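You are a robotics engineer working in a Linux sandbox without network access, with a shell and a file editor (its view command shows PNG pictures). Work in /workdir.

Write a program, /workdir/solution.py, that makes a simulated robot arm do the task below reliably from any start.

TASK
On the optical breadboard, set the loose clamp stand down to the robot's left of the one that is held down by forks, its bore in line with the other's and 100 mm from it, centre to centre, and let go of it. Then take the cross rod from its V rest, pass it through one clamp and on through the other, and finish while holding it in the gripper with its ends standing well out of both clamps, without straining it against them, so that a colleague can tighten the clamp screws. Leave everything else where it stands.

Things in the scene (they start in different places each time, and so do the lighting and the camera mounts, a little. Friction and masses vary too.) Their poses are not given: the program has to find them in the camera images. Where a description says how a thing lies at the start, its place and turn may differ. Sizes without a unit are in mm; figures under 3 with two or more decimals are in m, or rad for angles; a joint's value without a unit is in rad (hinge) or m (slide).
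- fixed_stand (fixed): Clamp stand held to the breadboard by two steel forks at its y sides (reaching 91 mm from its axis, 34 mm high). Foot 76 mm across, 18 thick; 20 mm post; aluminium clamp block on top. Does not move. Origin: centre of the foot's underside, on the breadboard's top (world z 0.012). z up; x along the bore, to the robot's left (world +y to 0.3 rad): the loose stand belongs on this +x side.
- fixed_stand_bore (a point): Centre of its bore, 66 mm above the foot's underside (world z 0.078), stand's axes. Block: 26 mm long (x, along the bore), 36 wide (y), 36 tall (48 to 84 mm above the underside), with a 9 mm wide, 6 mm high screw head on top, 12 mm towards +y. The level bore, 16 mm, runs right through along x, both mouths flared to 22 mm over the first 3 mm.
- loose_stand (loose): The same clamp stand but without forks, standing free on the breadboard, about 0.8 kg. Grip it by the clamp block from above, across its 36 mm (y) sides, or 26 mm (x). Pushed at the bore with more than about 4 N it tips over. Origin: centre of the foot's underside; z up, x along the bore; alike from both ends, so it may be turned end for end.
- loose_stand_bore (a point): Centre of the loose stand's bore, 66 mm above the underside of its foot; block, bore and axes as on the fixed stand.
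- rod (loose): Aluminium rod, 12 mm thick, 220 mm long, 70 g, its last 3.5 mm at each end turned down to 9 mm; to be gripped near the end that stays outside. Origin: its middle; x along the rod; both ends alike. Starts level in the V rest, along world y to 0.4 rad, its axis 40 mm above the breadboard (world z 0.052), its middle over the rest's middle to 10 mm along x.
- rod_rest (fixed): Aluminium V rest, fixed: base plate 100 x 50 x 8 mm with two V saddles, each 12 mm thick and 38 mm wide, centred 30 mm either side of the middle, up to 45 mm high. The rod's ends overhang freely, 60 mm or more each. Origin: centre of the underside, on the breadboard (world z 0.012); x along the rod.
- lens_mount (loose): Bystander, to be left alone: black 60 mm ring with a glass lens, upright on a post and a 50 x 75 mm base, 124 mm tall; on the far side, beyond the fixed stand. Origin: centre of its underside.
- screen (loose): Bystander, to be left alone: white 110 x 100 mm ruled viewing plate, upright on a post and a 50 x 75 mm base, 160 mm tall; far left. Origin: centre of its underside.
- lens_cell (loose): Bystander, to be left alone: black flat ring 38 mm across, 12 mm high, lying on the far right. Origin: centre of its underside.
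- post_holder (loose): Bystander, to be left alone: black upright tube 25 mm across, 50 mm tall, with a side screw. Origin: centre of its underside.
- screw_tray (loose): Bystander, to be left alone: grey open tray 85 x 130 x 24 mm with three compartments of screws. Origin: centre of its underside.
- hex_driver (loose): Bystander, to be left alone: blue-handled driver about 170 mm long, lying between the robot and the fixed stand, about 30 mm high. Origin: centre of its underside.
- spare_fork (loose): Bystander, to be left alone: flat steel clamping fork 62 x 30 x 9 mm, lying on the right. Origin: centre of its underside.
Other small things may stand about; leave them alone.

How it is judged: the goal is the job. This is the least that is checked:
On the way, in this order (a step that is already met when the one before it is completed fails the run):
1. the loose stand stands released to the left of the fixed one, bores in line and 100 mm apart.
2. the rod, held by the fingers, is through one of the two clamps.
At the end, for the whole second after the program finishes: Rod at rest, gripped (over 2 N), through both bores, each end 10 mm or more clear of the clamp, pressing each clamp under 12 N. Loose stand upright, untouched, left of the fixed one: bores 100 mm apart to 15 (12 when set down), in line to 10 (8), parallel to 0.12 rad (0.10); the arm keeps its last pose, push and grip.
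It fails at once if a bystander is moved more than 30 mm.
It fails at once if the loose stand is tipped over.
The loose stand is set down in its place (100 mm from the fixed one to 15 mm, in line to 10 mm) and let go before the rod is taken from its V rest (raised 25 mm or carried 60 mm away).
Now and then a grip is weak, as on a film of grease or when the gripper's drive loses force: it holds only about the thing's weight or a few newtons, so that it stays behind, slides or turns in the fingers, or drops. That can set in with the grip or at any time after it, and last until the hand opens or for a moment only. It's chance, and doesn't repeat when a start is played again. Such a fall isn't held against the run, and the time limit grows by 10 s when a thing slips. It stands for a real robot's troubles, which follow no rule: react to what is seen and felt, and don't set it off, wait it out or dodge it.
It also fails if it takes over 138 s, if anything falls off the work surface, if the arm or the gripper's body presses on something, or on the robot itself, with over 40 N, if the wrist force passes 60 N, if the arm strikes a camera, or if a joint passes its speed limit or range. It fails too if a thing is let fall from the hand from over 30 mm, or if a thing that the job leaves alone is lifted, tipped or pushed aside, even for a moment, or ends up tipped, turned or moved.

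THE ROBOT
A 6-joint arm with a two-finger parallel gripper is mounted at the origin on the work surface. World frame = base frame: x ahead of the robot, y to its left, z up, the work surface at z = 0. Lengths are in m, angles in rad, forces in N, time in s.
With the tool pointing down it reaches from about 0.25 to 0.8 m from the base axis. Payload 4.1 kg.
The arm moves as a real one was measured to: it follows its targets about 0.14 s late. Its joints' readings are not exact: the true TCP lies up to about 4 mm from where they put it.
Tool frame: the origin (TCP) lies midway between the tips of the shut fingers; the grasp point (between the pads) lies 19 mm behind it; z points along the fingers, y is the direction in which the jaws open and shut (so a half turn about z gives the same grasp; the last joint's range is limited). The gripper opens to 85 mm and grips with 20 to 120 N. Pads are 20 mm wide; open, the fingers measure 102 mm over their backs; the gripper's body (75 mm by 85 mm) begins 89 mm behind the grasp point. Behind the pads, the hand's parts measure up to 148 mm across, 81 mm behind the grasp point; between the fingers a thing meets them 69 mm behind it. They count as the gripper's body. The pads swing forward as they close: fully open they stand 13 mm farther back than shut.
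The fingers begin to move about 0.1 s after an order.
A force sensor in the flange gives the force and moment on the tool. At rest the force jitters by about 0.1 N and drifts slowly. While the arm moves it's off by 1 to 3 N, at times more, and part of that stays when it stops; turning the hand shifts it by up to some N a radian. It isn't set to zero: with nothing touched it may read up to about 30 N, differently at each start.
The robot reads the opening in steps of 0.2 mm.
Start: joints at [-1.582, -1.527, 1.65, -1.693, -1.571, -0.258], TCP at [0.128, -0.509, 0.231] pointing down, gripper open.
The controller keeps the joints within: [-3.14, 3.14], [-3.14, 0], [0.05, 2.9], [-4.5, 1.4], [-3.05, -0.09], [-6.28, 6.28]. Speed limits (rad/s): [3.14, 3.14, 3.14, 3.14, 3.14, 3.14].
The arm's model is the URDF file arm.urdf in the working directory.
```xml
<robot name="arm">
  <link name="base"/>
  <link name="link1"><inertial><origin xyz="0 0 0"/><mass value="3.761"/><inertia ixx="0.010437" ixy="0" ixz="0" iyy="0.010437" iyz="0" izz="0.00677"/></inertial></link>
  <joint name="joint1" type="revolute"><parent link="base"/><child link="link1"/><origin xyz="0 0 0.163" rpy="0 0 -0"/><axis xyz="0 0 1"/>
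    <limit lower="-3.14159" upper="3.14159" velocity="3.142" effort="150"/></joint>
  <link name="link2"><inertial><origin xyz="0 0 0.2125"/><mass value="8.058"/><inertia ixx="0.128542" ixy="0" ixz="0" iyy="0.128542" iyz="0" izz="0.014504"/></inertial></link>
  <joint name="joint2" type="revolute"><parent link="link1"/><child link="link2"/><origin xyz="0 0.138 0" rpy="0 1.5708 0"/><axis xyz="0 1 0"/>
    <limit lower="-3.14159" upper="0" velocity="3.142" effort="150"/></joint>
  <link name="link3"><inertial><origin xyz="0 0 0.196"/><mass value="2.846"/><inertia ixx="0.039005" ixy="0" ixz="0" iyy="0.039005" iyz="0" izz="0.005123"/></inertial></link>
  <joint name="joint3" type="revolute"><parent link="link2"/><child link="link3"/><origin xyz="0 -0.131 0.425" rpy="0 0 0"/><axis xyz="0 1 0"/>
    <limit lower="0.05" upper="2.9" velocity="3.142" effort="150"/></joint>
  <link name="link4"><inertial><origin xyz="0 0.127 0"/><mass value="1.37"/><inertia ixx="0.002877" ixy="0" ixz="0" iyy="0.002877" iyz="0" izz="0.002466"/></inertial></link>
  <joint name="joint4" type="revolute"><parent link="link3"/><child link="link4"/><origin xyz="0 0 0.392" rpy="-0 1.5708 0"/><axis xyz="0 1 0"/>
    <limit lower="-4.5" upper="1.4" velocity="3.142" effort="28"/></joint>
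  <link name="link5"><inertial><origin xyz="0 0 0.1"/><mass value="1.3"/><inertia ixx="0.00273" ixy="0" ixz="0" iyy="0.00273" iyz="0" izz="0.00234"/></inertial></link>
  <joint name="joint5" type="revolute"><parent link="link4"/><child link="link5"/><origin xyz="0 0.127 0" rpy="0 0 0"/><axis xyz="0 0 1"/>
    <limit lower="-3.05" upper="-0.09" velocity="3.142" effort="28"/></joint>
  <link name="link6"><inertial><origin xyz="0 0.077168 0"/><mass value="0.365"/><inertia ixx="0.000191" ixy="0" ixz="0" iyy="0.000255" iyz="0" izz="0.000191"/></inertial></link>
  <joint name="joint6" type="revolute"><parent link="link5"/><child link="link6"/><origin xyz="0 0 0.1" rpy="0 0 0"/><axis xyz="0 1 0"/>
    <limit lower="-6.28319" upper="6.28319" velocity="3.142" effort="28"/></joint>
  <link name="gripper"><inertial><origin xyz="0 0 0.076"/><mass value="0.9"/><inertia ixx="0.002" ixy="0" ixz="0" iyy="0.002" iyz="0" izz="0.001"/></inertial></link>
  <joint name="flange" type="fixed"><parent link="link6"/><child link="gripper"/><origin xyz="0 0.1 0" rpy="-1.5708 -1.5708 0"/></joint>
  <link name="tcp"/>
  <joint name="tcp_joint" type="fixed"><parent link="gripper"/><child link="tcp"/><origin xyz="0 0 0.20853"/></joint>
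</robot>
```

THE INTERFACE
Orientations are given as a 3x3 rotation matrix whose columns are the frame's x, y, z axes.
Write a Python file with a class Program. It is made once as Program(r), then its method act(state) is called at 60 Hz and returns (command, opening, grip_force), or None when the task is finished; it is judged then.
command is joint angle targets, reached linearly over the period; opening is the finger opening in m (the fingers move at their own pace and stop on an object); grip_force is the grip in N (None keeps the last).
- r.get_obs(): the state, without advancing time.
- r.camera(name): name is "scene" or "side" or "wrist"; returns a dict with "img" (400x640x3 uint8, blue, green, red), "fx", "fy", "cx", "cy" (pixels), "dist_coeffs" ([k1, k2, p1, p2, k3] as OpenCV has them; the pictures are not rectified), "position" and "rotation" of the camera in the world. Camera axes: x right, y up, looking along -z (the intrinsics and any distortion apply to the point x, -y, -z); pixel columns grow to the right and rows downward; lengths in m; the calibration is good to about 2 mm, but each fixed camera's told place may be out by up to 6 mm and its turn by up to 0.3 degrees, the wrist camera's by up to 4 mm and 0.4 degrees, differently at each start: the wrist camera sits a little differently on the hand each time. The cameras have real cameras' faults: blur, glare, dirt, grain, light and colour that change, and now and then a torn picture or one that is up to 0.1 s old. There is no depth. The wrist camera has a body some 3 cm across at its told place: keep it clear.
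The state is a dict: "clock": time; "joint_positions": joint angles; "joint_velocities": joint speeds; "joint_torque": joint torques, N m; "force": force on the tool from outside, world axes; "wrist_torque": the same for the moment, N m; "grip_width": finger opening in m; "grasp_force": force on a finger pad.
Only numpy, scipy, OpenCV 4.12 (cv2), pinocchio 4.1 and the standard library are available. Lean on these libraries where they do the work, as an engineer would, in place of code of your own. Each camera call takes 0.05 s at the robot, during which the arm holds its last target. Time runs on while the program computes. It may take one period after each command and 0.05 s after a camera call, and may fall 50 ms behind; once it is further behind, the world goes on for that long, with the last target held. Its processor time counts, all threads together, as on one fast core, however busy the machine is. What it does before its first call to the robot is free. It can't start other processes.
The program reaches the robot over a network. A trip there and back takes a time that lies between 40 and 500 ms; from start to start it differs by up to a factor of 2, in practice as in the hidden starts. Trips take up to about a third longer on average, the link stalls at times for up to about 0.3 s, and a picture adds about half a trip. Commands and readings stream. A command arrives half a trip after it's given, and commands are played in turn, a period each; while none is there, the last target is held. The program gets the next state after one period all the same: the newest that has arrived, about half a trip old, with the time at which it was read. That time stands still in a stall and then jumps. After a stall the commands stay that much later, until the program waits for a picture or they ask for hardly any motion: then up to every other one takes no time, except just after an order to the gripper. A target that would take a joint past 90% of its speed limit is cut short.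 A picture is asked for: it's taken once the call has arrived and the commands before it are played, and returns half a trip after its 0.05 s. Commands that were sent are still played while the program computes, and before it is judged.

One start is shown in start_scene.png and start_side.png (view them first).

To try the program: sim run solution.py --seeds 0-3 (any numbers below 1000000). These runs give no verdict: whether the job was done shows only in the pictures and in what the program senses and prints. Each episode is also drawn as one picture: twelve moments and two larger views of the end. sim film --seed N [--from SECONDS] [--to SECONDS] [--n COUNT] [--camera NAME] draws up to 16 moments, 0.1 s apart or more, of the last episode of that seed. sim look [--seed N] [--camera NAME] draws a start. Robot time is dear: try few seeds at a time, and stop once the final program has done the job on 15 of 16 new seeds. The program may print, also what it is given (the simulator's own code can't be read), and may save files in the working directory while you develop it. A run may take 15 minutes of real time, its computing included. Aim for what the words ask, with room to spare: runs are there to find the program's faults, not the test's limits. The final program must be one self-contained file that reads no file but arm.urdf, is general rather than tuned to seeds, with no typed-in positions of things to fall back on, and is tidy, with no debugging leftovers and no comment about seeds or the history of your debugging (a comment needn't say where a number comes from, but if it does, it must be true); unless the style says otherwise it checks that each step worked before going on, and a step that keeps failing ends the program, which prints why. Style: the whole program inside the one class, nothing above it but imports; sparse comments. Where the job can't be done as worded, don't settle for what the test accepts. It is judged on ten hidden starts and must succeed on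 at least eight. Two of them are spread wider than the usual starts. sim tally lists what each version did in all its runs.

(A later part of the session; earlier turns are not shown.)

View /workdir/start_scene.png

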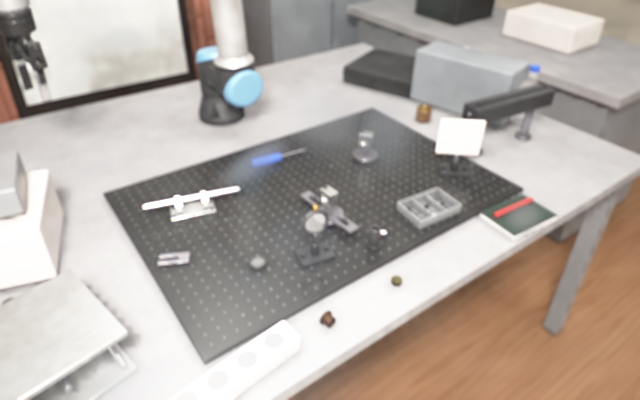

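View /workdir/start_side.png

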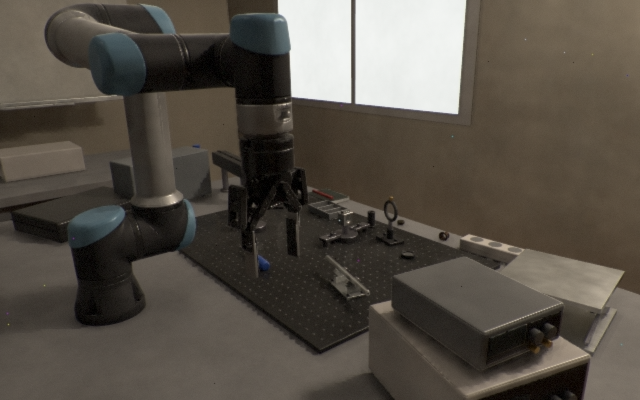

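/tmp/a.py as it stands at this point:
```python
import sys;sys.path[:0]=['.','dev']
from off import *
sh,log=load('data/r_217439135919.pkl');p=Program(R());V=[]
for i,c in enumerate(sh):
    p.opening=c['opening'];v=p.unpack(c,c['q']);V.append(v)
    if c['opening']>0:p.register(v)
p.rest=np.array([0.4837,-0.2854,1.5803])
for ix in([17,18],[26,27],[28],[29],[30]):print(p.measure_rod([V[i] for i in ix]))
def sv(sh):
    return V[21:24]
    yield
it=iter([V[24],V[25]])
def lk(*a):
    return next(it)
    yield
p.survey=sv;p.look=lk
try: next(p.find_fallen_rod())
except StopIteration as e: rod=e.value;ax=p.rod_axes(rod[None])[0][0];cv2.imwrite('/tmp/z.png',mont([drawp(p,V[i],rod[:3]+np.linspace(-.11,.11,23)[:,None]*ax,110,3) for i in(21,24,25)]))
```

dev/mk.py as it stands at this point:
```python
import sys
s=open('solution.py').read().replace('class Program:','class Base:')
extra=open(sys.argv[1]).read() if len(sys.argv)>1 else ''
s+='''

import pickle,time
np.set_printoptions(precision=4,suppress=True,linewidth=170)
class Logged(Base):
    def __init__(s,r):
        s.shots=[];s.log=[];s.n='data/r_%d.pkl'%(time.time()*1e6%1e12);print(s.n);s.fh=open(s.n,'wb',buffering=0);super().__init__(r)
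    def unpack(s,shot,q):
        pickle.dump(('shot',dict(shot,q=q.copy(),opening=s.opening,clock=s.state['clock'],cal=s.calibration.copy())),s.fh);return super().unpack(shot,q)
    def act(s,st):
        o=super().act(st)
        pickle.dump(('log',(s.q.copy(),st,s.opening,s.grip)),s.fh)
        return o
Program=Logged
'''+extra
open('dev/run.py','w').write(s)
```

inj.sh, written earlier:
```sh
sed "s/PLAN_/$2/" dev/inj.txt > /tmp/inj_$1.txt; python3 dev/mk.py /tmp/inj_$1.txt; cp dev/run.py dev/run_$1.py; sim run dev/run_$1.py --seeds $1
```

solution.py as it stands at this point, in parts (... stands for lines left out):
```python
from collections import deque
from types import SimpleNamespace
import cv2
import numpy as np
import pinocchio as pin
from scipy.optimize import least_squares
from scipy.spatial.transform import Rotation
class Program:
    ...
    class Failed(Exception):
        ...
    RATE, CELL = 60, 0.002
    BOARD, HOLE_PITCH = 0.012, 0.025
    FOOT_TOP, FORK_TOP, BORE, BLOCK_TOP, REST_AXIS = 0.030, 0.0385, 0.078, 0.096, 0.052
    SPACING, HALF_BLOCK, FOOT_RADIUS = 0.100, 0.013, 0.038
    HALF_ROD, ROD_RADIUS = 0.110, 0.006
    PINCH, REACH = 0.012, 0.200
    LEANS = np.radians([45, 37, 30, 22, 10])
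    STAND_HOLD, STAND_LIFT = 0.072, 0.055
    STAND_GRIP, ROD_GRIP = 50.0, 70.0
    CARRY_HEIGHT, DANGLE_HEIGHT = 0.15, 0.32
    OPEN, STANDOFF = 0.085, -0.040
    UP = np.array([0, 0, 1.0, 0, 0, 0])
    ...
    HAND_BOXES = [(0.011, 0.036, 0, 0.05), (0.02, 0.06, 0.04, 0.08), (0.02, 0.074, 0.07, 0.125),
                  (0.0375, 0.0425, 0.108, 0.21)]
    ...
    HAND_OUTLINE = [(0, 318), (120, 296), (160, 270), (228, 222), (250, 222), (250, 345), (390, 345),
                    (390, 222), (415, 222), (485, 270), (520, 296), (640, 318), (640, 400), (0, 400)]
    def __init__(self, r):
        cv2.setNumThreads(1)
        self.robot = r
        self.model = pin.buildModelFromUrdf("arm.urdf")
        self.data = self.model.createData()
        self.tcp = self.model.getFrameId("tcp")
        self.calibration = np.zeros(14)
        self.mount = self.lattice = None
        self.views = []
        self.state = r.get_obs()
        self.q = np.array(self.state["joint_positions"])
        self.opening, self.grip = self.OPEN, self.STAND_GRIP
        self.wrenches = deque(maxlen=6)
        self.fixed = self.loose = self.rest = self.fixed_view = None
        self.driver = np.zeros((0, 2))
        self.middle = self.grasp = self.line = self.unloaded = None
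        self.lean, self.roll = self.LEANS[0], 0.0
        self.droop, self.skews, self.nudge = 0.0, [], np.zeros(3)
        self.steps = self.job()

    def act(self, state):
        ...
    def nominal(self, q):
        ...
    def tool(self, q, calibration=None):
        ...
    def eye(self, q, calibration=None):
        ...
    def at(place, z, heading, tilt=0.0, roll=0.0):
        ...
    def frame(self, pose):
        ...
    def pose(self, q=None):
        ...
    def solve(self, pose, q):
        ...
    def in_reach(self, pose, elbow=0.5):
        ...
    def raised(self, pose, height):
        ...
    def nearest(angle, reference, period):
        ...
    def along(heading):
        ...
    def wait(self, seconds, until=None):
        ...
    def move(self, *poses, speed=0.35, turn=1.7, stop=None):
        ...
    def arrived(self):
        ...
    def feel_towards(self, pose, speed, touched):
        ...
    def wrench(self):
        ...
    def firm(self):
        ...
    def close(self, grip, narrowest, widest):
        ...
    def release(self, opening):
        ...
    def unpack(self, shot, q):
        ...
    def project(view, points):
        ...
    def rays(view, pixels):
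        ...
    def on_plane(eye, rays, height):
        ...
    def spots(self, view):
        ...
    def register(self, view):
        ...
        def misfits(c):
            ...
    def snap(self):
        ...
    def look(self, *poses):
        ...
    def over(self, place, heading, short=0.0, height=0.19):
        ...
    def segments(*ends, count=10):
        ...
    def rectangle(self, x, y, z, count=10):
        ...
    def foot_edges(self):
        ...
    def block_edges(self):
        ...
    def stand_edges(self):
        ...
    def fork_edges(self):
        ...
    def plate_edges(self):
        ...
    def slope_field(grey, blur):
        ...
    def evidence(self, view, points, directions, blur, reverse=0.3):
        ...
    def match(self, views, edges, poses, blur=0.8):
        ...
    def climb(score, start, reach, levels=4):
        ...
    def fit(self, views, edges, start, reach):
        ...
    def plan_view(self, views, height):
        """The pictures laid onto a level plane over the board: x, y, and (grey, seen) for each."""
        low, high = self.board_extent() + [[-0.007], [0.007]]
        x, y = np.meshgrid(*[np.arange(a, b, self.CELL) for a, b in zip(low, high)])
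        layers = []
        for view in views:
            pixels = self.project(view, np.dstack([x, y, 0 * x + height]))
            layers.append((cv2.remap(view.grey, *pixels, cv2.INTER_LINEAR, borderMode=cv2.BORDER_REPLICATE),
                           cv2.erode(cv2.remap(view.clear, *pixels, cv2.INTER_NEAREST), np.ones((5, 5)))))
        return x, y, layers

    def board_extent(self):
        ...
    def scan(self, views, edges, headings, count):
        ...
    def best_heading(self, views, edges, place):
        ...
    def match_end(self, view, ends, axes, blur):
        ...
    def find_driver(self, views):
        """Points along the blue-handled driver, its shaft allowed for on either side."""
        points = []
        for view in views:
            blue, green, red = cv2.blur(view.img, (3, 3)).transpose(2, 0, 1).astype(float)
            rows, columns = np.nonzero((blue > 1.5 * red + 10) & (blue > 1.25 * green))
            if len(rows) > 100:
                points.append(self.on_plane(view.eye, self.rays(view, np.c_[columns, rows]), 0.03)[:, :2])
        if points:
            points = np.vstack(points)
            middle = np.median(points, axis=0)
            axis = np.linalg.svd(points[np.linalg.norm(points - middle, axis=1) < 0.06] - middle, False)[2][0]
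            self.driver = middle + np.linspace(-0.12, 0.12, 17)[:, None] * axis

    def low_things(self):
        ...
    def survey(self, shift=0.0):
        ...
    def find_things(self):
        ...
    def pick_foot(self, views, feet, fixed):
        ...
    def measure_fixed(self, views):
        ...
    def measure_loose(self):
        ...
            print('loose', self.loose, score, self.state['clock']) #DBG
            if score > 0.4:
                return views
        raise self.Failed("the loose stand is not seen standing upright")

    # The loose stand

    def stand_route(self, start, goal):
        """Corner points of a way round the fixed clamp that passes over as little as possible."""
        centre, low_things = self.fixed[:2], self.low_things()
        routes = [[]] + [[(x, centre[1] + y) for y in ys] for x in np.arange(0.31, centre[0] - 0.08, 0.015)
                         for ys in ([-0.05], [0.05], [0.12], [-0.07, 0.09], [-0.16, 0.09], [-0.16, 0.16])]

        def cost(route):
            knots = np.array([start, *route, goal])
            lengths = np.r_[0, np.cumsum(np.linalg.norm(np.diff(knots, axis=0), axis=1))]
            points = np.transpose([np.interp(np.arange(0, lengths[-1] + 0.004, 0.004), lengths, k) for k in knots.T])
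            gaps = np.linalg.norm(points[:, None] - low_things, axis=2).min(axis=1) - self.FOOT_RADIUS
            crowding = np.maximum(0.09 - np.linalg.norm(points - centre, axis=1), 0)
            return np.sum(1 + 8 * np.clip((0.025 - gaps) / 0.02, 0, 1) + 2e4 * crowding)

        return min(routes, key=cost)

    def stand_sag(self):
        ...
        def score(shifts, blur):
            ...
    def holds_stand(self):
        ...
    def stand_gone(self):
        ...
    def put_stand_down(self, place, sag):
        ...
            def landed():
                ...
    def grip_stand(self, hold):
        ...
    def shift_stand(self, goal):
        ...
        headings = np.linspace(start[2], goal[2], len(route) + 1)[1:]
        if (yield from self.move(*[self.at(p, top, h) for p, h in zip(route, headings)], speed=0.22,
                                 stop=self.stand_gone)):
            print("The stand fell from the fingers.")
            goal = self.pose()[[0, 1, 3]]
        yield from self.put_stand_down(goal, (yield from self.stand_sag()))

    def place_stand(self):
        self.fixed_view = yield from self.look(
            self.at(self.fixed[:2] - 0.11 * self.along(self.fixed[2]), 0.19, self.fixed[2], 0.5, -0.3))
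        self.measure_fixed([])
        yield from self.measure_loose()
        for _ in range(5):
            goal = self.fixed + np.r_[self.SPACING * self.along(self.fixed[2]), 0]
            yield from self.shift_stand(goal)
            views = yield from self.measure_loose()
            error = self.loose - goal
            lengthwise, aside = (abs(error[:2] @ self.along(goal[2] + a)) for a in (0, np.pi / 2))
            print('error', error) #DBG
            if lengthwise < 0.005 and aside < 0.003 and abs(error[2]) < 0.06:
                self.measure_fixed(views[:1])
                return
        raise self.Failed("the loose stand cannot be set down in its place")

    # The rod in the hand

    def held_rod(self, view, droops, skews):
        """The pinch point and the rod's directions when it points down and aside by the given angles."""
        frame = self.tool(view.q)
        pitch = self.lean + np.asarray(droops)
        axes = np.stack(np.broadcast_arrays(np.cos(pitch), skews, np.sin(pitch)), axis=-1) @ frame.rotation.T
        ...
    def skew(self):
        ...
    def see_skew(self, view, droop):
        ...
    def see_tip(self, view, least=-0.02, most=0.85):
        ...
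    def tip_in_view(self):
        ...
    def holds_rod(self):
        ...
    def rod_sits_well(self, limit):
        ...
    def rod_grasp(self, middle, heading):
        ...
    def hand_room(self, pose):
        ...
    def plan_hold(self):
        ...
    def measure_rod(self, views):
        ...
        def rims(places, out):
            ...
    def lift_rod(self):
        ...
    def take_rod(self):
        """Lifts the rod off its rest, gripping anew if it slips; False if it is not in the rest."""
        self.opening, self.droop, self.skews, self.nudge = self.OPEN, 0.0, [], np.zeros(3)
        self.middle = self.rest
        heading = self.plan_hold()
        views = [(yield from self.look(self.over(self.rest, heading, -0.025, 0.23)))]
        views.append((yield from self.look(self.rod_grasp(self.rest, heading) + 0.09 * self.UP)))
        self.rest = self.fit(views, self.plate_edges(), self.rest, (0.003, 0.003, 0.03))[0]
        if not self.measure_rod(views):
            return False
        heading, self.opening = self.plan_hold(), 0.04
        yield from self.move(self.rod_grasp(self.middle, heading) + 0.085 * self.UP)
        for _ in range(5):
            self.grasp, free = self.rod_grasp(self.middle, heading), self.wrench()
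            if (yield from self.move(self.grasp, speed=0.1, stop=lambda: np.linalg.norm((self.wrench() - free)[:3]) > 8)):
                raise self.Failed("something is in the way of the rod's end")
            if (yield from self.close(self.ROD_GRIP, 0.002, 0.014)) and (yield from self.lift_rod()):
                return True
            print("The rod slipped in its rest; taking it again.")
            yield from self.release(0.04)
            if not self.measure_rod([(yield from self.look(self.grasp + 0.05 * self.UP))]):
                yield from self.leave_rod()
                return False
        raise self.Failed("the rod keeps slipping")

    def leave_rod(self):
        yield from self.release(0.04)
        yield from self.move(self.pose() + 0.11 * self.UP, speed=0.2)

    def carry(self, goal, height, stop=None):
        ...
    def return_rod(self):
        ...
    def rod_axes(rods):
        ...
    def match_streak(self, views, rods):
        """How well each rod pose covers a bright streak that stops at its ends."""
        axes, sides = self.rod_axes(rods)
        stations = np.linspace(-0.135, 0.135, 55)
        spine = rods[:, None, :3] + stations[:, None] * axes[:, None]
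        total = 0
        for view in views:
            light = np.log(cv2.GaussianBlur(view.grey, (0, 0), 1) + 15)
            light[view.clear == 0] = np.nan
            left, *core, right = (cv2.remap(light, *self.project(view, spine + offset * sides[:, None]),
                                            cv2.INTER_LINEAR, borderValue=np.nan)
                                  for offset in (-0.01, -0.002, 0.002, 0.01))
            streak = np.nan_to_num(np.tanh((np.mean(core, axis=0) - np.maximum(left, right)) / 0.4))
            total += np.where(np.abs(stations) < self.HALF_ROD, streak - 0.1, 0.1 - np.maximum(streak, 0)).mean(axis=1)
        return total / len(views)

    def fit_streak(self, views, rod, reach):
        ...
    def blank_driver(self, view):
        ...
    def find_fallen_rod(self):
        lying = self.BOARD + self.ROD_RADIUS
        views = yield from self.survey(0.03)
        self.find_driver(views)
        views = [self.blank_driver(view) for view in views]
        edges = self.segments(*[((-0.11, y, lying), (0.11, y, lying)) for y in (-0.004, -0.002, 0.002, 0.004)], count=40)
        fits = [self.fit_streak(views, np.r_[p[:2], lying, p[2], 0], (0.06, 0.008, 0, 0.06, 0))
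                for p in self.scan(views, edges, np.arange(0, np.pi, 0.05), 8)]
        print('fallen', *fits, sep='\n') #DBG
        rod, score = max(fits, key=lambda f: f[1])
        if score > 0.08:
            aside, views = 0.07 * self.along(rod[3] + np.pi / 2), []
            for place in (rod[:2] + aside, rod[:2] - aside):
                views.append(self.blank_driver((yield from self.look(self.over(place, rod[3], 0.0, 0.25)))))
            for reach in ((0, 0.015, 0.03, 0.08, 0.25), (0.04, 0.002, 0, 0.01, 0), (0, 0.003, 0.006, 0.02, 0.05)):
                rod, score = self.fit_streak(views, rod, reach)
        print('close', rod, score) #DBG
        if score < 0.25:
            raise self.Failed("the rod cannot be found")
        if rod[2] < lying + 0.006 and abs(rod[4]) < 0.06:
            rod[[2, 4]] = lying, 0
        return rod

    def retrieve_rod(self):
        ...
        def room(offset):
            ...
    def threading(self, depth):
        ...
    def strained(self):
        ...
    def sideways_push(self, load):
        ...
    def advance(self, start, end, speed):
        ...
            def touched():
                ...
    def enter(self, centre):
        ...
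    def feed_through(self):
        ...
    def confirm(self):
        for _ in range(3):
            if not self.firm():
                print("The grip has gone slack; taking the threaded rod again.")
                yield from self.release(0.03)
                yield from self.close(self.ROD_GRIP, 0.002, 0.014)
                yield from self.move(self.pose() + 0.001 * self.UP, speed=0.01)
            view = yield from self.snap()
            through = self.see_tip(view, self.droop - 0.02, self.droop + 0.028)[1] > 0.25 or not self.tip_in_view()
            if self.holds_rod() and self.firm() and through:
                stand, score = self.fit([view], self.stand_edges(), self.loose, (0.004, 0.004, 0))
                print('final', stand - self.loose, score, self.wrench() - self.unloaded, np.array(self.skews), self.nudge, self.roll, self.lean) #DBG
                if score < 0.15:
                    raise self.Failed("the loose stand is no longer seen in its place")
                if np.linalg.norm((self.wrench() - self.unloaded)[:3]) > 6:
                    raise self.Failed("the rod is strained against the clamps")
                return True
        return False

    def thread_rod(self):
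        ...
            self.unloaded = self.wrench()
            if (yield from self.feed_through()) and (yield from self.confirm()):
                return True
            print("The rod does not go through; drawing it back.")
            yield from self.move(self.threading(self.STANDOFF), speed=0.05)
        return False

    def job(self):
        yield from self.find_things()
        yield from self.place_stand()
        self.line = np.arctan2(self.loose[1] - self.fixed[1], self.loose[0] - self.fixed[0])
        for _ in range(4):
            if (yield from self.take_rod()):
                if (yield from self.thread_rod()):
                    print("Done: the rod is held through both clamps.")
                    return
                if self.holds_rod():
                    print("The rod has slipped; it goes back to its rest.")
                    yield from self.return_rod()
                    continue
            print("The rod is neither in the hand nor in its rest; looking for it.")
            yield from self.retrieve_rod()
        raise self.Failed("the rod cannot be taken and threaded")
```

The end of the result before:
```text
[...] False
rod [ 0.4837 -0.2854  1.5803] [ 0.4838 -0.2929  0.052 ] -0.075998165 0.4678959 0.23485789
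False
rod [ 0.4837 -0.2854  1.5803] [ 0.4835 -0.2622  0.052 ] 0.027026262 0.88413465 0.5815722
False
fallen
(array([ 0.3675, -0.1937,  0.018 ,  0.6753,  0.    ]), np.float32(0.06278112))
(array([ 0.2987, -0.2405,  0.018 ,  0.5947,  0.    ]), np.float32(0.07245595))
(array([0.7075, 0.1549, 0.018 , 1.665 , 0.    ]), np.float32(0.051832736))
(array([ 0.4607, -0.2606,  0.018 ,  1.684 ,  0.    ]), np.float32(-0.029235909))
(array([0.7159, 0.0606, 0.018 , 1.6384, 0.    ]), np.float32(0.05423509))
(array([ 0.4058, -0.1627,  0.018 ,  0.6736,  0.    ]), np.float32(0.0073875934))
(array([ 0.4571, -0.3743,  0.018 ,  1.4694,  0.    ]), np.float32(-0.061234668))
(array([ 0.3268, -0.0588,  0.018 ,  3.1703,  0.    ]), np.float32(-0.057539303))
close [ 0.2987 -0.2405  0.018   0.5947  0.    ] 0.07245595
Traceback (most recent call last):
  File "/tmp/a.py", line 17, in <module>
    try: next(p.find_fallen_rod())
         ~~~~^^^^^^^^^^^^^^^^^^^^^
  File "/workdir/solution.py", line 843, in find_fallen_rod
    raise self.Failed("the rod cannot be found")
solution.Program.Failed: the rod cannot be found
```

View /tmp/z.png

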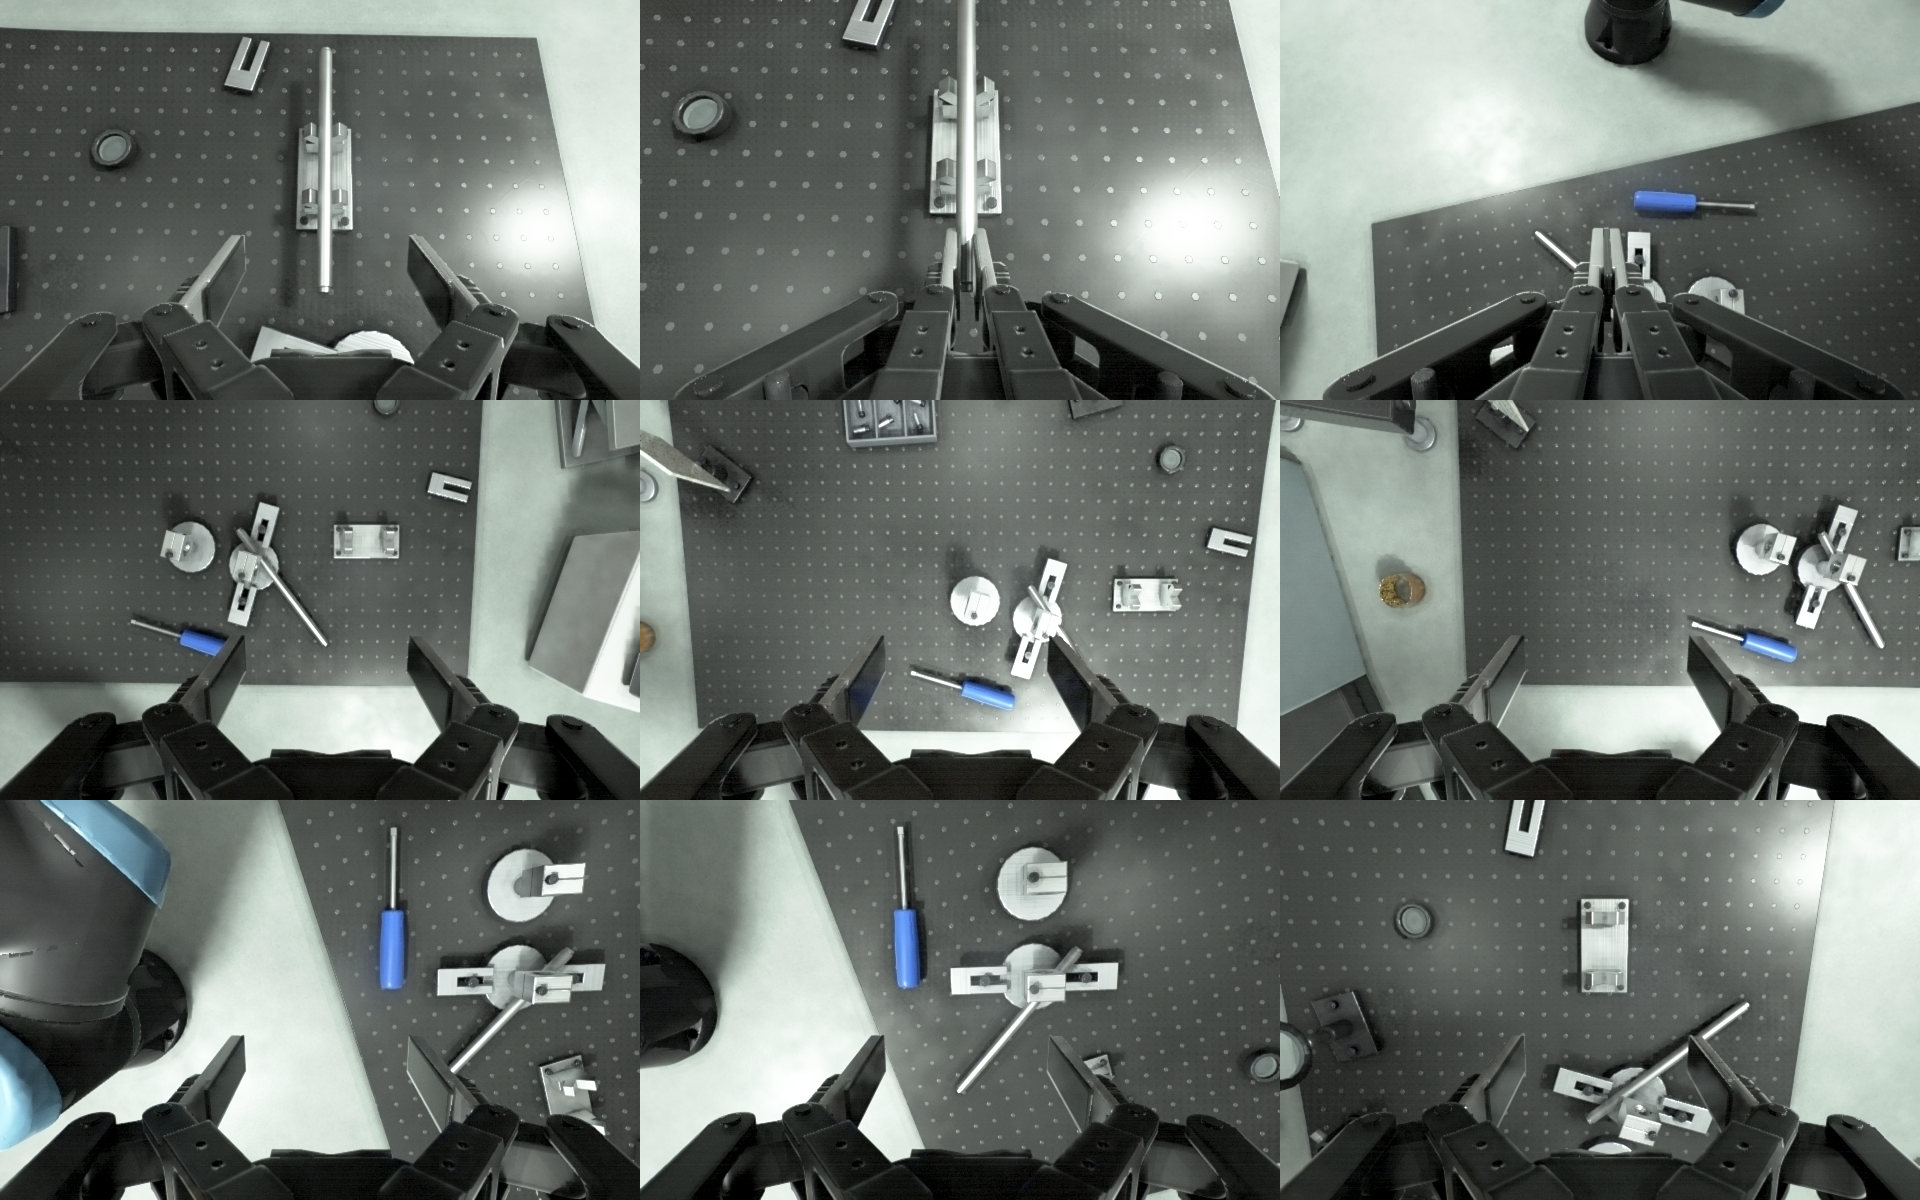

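```bash
cd /workdir; python3 - <<'E'
s=open('solution.py').read()
def rep(a,b):
    global s
    assert a in s,a
    s=s.replace(a,b)
rep('''        total = 0
        for view in views:
            light''','''        on_rod = np.abs(stations) < self.HALF_ROD
        on_metal = np.any([np.hypot(*(spine[..., :2] - thing[:2]).T).T < 0.05
                           for thing in (self.fixed, self.loose, self.rest)], axis=0)
        total = 0
        for view in views:
            light''')
rep('''            streak = np.nan_to_num(np.tanh((np.mean(core, axis=0) - np.maximum(left, right)) / 0.4))
            total += np.where(np.abs(stations) < self.HALF_ROD, streak - 0.1, 0.1 - np.maximum(streak, 0)).mean(axis=1)
''','''            streak = np.maximum(np.tanh((np.mean(core, axis=0) - np.maximum(left, right)) / 0.4), 0)
            total += np.nan_to_num(np.where(on_rod, streak - 0.2 * ~on_metal, -streak * ~on_metal)).mean(axis=1)
''')
rep('''        print('fallen', *fits, sep='\\n') #DBG
        rod, score = max(fits, key=lambda f: f[1])
        if score > 0.08:''','''        fits = [self.fit_streak(views, rod, (0, 0.006, 0.016, 0.05, 0.24))[0] for rod, _ in sorted(fits, key=lambda f: -f[1])[:4]]
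        print('fallen', *[self.fit_streak(views, rod, (0.08, 0.002, 0, 0.01, 0)) for rod in fits], sep='\\n') #DBG
        rod, score = max((self.fit_streak(views, rod, (0.08, 0.002, 0, 0.01, 0)) for rod in fits), key=lambda f: f[1])
        if score > 0.08:''')
rep("((0, 0.015, 0.03, 0.08, 0.25), (0.04","((0, 0.012, 0.02, 0.06, 0.2), (0.04")
rep("if score < 0.25:\n            raise self.Failed(\"the rod cannot be found\")","if score < 0.15:\n            raise self.Failed(\"the rod cannot be found\")")
open('solution.py','w').write(s)
E
rm /tmp/z.png; sed -i 's/^p.rest=.*/&;p.fixed=np.array([.4459,-.1145,1.2887]);p.loose=np.array([.4729,-.018,1.298])/; s/^try: next/t=time.process_time()\ntry: next/' /tmp/a.py; echo 'print(time.process_time()-t)' >> /tmp/a.py; python3 /tmp/a.py | tail -8
```

View /tmp/z.png

```text
False
fallen
(array([ 0.409 , -0.1612,  0.0349,  0.6341,  0.1063]), np.float64(0.32613708596620145))
(array([ 0.409 , -0.1614,  0.0332,  0.6416,  0.12  ]), np.float64(0.3201668792105083))
(array([ 0.4086, -0.1615,  0.0341,  0.6431,  0.12  ]), np.float64(0.32246562345912966))
(array([ 0.7211,  0.0878, -0.0034,  1.601 , -0.12  ]), np.float64(0.07588942424196639))
close [ 0.4087 -0.1608  0.0362  0.6335  0.0991] 0.41126257161863833
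5.371856198000001
```

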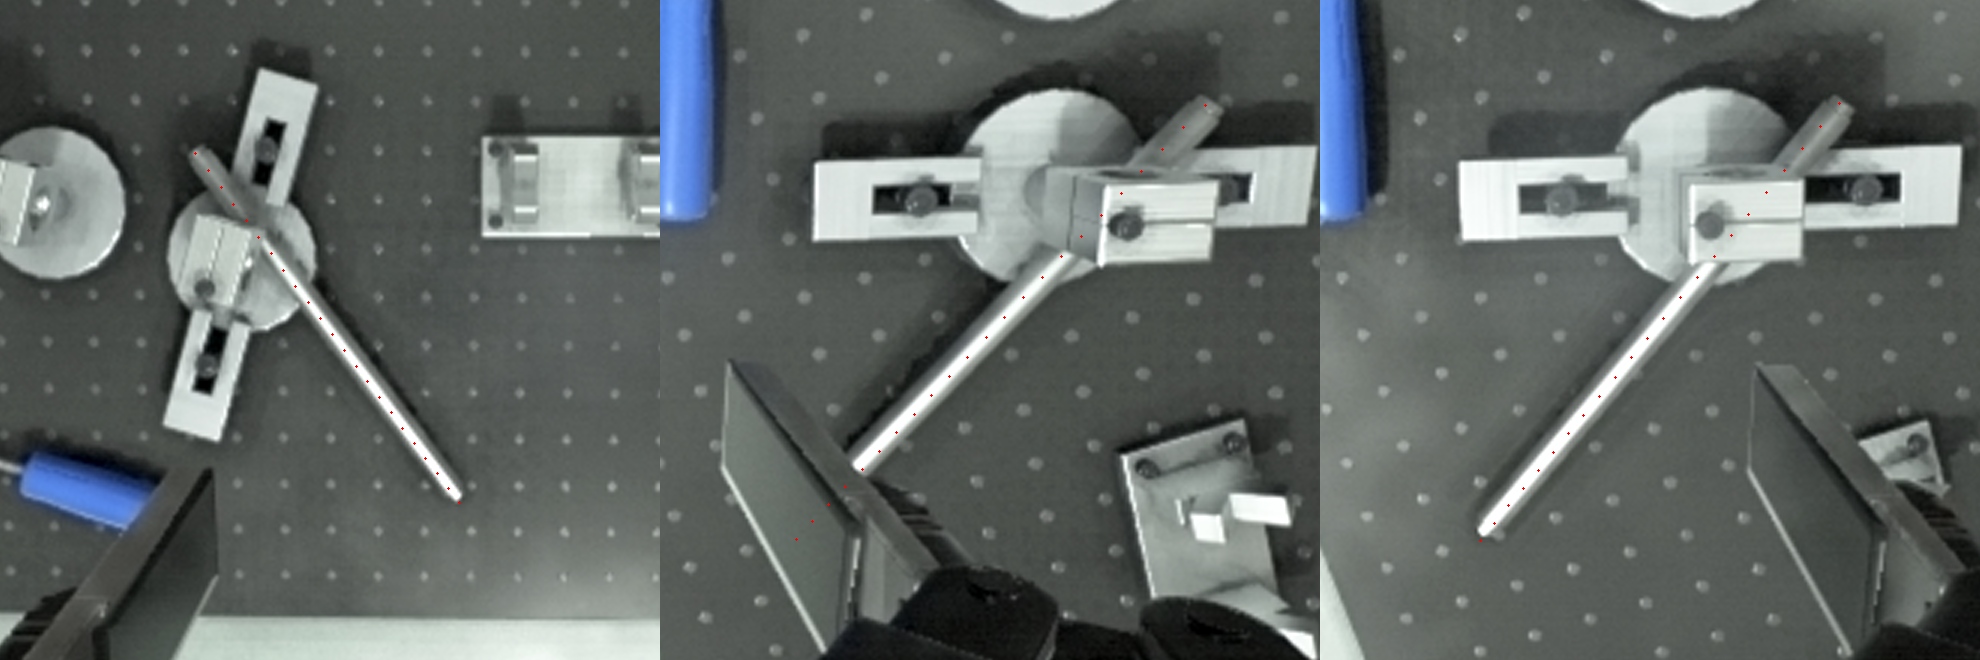

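```bash
cd /workdir; python3 - <<'E'
s=open('solution.py').read()
def rep(a,b):
    global s
    assert a in s,a
    s=s.replace(a,b)
def between(a,b,new):
    global s
    i=s.index(a);j=s.index(b,i) if b else len(s)
    s=s[:i]+new+s[j:]
between("        fits = [self.fit_streak(views, rod, (0, 0.006","        if score > 0.08",'''        fits.sort(key=lambda f: f[1])
        tilted = [self.fit_streak(views, rod, (0, 0.006, 0.016, 0.05, 0.24))[0] for rod, _ in fits[-3:]]
        rod, score = max((self.fit_streak(views, rod, (0.08, 0.002, 0, 0.01, 0)) for rod in tilted), key=lambda f: f[1])
        print('fallen', rod, score) #DBG
''')
rep('''        if rod[2] < lying + 0.006 and abs(rod[4]) < 0.06:
            rod[[2, 4]] = lying, 0
''','''        # The streak is a highlight above the axis; a rod with an end near the board rests on it
        resting = lying + self.HALF_ROD * abs(np.sin(rod[4]))
        rod[2] = resting if rod[2] < resting + 0.012 else rod[2] - 0.004
''')
between("    def place_stand","    # The rod in the hand",'''    def place_stand(self):
        for _ in range(5):
            views = yield from self.measure_loose()
            goal = self.fixed + np.r_[self.SPACING * self.along(self.fixed[2]), 0]
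            error = self.loose - goal
            lengthwise, aside = (abs(error[:2] @ self.along(goal[2] + a)) for a in (0, np.pi / 2))
            print('error', error) #DBG
            if lengthwise < 0.005 and aside < 0.003 and abs(error[2]) < 0.06:
                self.measure_fixed(views[:1])
                self.line = np.arctan2(self.loose[1] - self.fixed[1], self.loose[0] - self.fixed[0])
                return
            yield from self.shift_stand(goal)
        raise self.Failed("the loose stand cannot be set down in its place")

''')
between("    def job(",None,'''    def job(self):
        yield from self.find_things()
        self.fixed_view = yield from self.look(
            self.at(self.fixed[:2] - 0.11 * self.along(self.fixed[2]), 0.19, self.fixed[2], 0.5, -0.3))
        self.measure_fixed([])
        for _ in range(4):
            yield from self.place_stand()
            if (yield from self.take_rod()) and (yield from self.thread_rod()):
                print("Done: the rod is held through both clamps.")
                return
            if self.opening == 0 and self.holds_rod():
                print("The rod has slipped; it goes back to its rest.")
                yield from self.return_rod()
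            else:
                print("The rod is neither in the hand nor in its rest; looking for it.")
                yield from self.retrieve_rod()
        raise self.Failed("the rod cannot be taken and threaded")
''')
rep('''        yield from self.move(self.pose() + 0.11 * self.UP, speed=0.2)
''','''        yield from self.move(self.raised(self.pose(), 0.19), speed=0.2)
        self.opening = self.OPEN
''')
rep("self.opening, self.droop, self.skews, self.nudge = self.OPEN, 0.0, [], np.zeros(3)","self.droop, self.skews, self.nudge = 0.0, [], np.zeros(3)")
open('solution.py','w').write(s)
t=open('dev/inj.txt').read()
t=t.replace("    def stand_route","""    def enter(s,c):
        if s.plan and s.plan[0][0]=='aim' and (c>0)==s.plan[0][1]: s.nudge+=s.plan.pop(0)[2];print('INJECT aim',s.nudge)
        return (yield from super().enter(c))
    def stand_route""")
open('dev/inj.txt','w').write(t)
E
sed -i 's/python3 dev\/mk.py \/tmp\/inj_$1.txt; cp dev\/run.py dev\/run_$1.py/python3 dev\/mk.py \/tmp\/inj_$1.txt; cp dev\/run.py dev\/run_$1.py/' dev/inj.sh
(bash dev/inj.sh 11 "[('aim',False,(0.003,-0.001,-0.003))]"; bash dev/inj.sh 12 "[('carry',1.0,2.5,0.01182)]"; bash dev/inj.sh 13 "[('feed',0.5,0.5,0.02)]") 2>&1
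```

```text
seed 11: ran (88.63 s, 0.62 s of it while the program computed)
  peaks (forces smoothed over 0.04 s; joint_speed as a share of its limit): {'wrist_N': 22.88, 'joint_speed': 0.69}
  printed:
    data/r_217855913478.pkl
    survey [ 0.4455 -0.1132  1.3   ] 1.5897298 [0.3362 0.3306 0.    ] 0.900366 [ 0.4836 -0.2851  1.5792] 0.79686016
    fixed [ 0.446  -0.1146  1.2896] 1.1705822
    loose [0.3355 0.3312 0.6326] 1.3375603 16.7917
    error [-0.1383  0.3497 -0.657 ]
    sag 0.004714285714285714 0.6922162 50.94971615821123
    route [array([ 0.4738, -0.0185,  1.2896])]
    sag 0.0033214285714285715 0.6505898 51.001085713505745
    loose [ 0.4729 -0.0182  1.306 ] 1.1842245 35.6333
    error [-0.0009  0.0003  0.0164]
    fixed [ 0.4459 -0.1145  1.2889] 1.1476698
    rod [ 0.4836 -0.2854  1.5803] [ 0.4837 -0.2899  0.052 ] 0.65164 1.8630105 -0.16508316
    tip 0.166 0.00 71 0.006118 47.125
    tip 0.166 0.00 71 0.006118 52.9917
    tip 0.166 0.00 71 0.006118 54.9667
    INJECT aim [ 0.003 -0.001 -0.003]
    touch -0.012700880144646293 [ -4.791  -16.6335   0.9518  -4.0915   1.2647   0.0726] [-0.2504  0.0702  0.6529]
    touch -0.009307146644781356 [ -5.0535 -16.8931   0.3425  -4.2712   1.3785   0.1454] [-0.4624  0.1297  0.1971]
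    touch -0.009237470129045688 [ -5.5142 -17.3212   1.7349  -4.2817   1.4      0.1822] [-0.5626  0.1578  0.9614]
    tip 0.166 0.00 71 0.006118 73.9333
    tip 0.031 0.00 71 0.006118 78.5167
    tip 0.009 0.00 71 0.006118 86.8917
    final [-0.0003 -0.0005  0.    ] 0.942548 [-1.278  -0.      1.7969  0.3482  0.3038  0.2568] [-0.004  -0.0035 -0.003 ] [ 0.0018 -0.0007 -0.0013] 0.0 0.5235987755982988
    Done: the rod is held through both clamps.
seed 11 drawn, picture: /workdir/pics/film_20_11.png
1 run
seed 12: stopped at 26.57 s: the force at the wrist passed 60 N (26.57 s, 0.44 s of it while the program computed)
  peaks (forces smoothed over 0.04 s; joint_speed as a share of its limit): {'wrist_N': 63.78, 'joint_speed': 0.56}
  printed:
    data/r_218030921476.pkl
    survey [ 0.6602 -0.0181  1.375 ] 0.98522544 [ 0.4591 -0.1961  0.    ] 1.4257492 [0.54   0.1733 1.6068] 1.0377315
    fixed [ 0.6596 -0.0172  1.3777] 1.2515361
    loose [ 0.4589 -0.1963  2.7723] 1.2288318 15.8333
    error [-0.2199 -0.2772  1.3946]
    sag 0.0023928571428571428 0.61174953 50.96247802596281
    route [(np.float64(0.49000000000000016), np.float64(0.03281712711839821)), array([0.6788, 0.081 , 1.3777])]
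    sag 0.0030357142857142857 0.8518536 50.811774566911936
seed 12 drawn, picture: /workdir/pics/film_21_12.png
1 run
seed 13: stopped at 148.01 s: out of time (148.01 s, 3.27 s of it while the program computed)
  peaks (forces smoothed over 0.04 s; joint_speed as a share of its limit): {'wrist_N': 16.11, 'joint_speed': 0.7}
  printed:
    data/r_218092654915.pkl
    survey [0.5526 0.0373 1.425 ] 1.7053885 [ 0.5234 -0.2069  0.    ] 1.4337617 [0.4632 0.2232 1.8231] 0.91580087
    fixed [0.5528 0.0368 1.4282] 1.2703917
    loose [ 0.5234 -0.2072  0.2812] 1.130218 14.9583
    error [-0.0436 -0.3429 -1.147 ]
    sag 0.037 0.15460661 0.0
    The stand slipped as it was lifted; taking it again.
    loose [ 0.523  -0.2067  0.2804] 1.2253709 25.7833
    error [-0.0441 -0.3425 -1.1478]
    sag 0.0035714285714285718 0.8321099 51.377808563411236
    route [(np.float64(0.35500000000000004), np.float64(-0.12323190689202351)), (np.float64(0.35500000000000004), np.float64(0.1267680931079765)), array([0.567 , 0.1358, 1.4282])]
    sag 0.0036071428571428574 0.81891775 51.38954881578684
    loose [0.567  0.1361 1.4315] 1.0629244 44.3417
    error [0.     0.0003 0.0033]
    fixed [0.5527 0.0368 1.4277] 1.252018
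    rod [0.4632 0.2236 1.822 ] [0.4635 0.2224 0.052 ] 0.6656841 1.41447 -0.40070626
    The rod slipped in its rest; taking it again.
    rod [0.4632 0.2236 1.822 ] [0.4635 0.2224 0.052 ] 0.50273305 2.8304138 0.47277477
    The rod slipped in its rest; taking it again.
    rod [0.4632 0.2236 1.822 ] [0.4634 0.2228 0.052 ] 0.48346043 2.9318018 0.26332855
    tip -0.014 0.59 72 0.00644 65.1417
    tip 0.002 1.22 72 0.00644 70.3917
    tip 0.002 1.25 72 0.00644 72.1167
    INJECT feed [0.5, 0.5, 0.02] 73.075
    tip 0.252 0.56 0 0.0 78.1417
    The rod does not go through; drawing it back.
    tip 0.130 0.38 0 0.0 80.6167
    The rod is neither in the hand nor in its rest; looking for it.
    fallen [ 0.5323 -0.1011  0.0318  1.4329  0.2006] 0.5859100291223237
    close [ 0.5335 -0.0955  0.0248  1.4266  0.0741] 0.5967192299940243
    loose [0.5669 0.1361 1.4284] 1.0632821 112.2167
    error [-0.      0.0003  0.0007]
    fixed [0.5527 0.0367 1.428 ] 1.2175659
    rod [0.4632 0.2236 1.822 ] [0.4622 0.2278 0.052 ] 0.667994 1.3992563 -0.39465988
    tip 0.008 0.51 72 0.00644 122.8083
    tip 0.004 0.82 72 0.00644 128.0083
    tip 0.004 1.19 72 0.00644 129.7333
    tip 0.056 0.42 72 0.00644 135.7333
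    tip 0.002 1.21 72 0.00644 139.95
    tip 0.002 1.32 72 0.00644 147.75
    final [-0.0006 -0.0003  0.    ] 0.9018036 [-0.7894 -1.3381 -0.945  -0.0167  0.0181 -0.0053] [-0.0025  0.0005 -0.002 ] [0. 0. 0.] 0.0 0.7853981633974483
    Done: the rod is held through both clamps.
seed 13 drawn, picture: /workdir/pics/film_22_13.png
1 run
```

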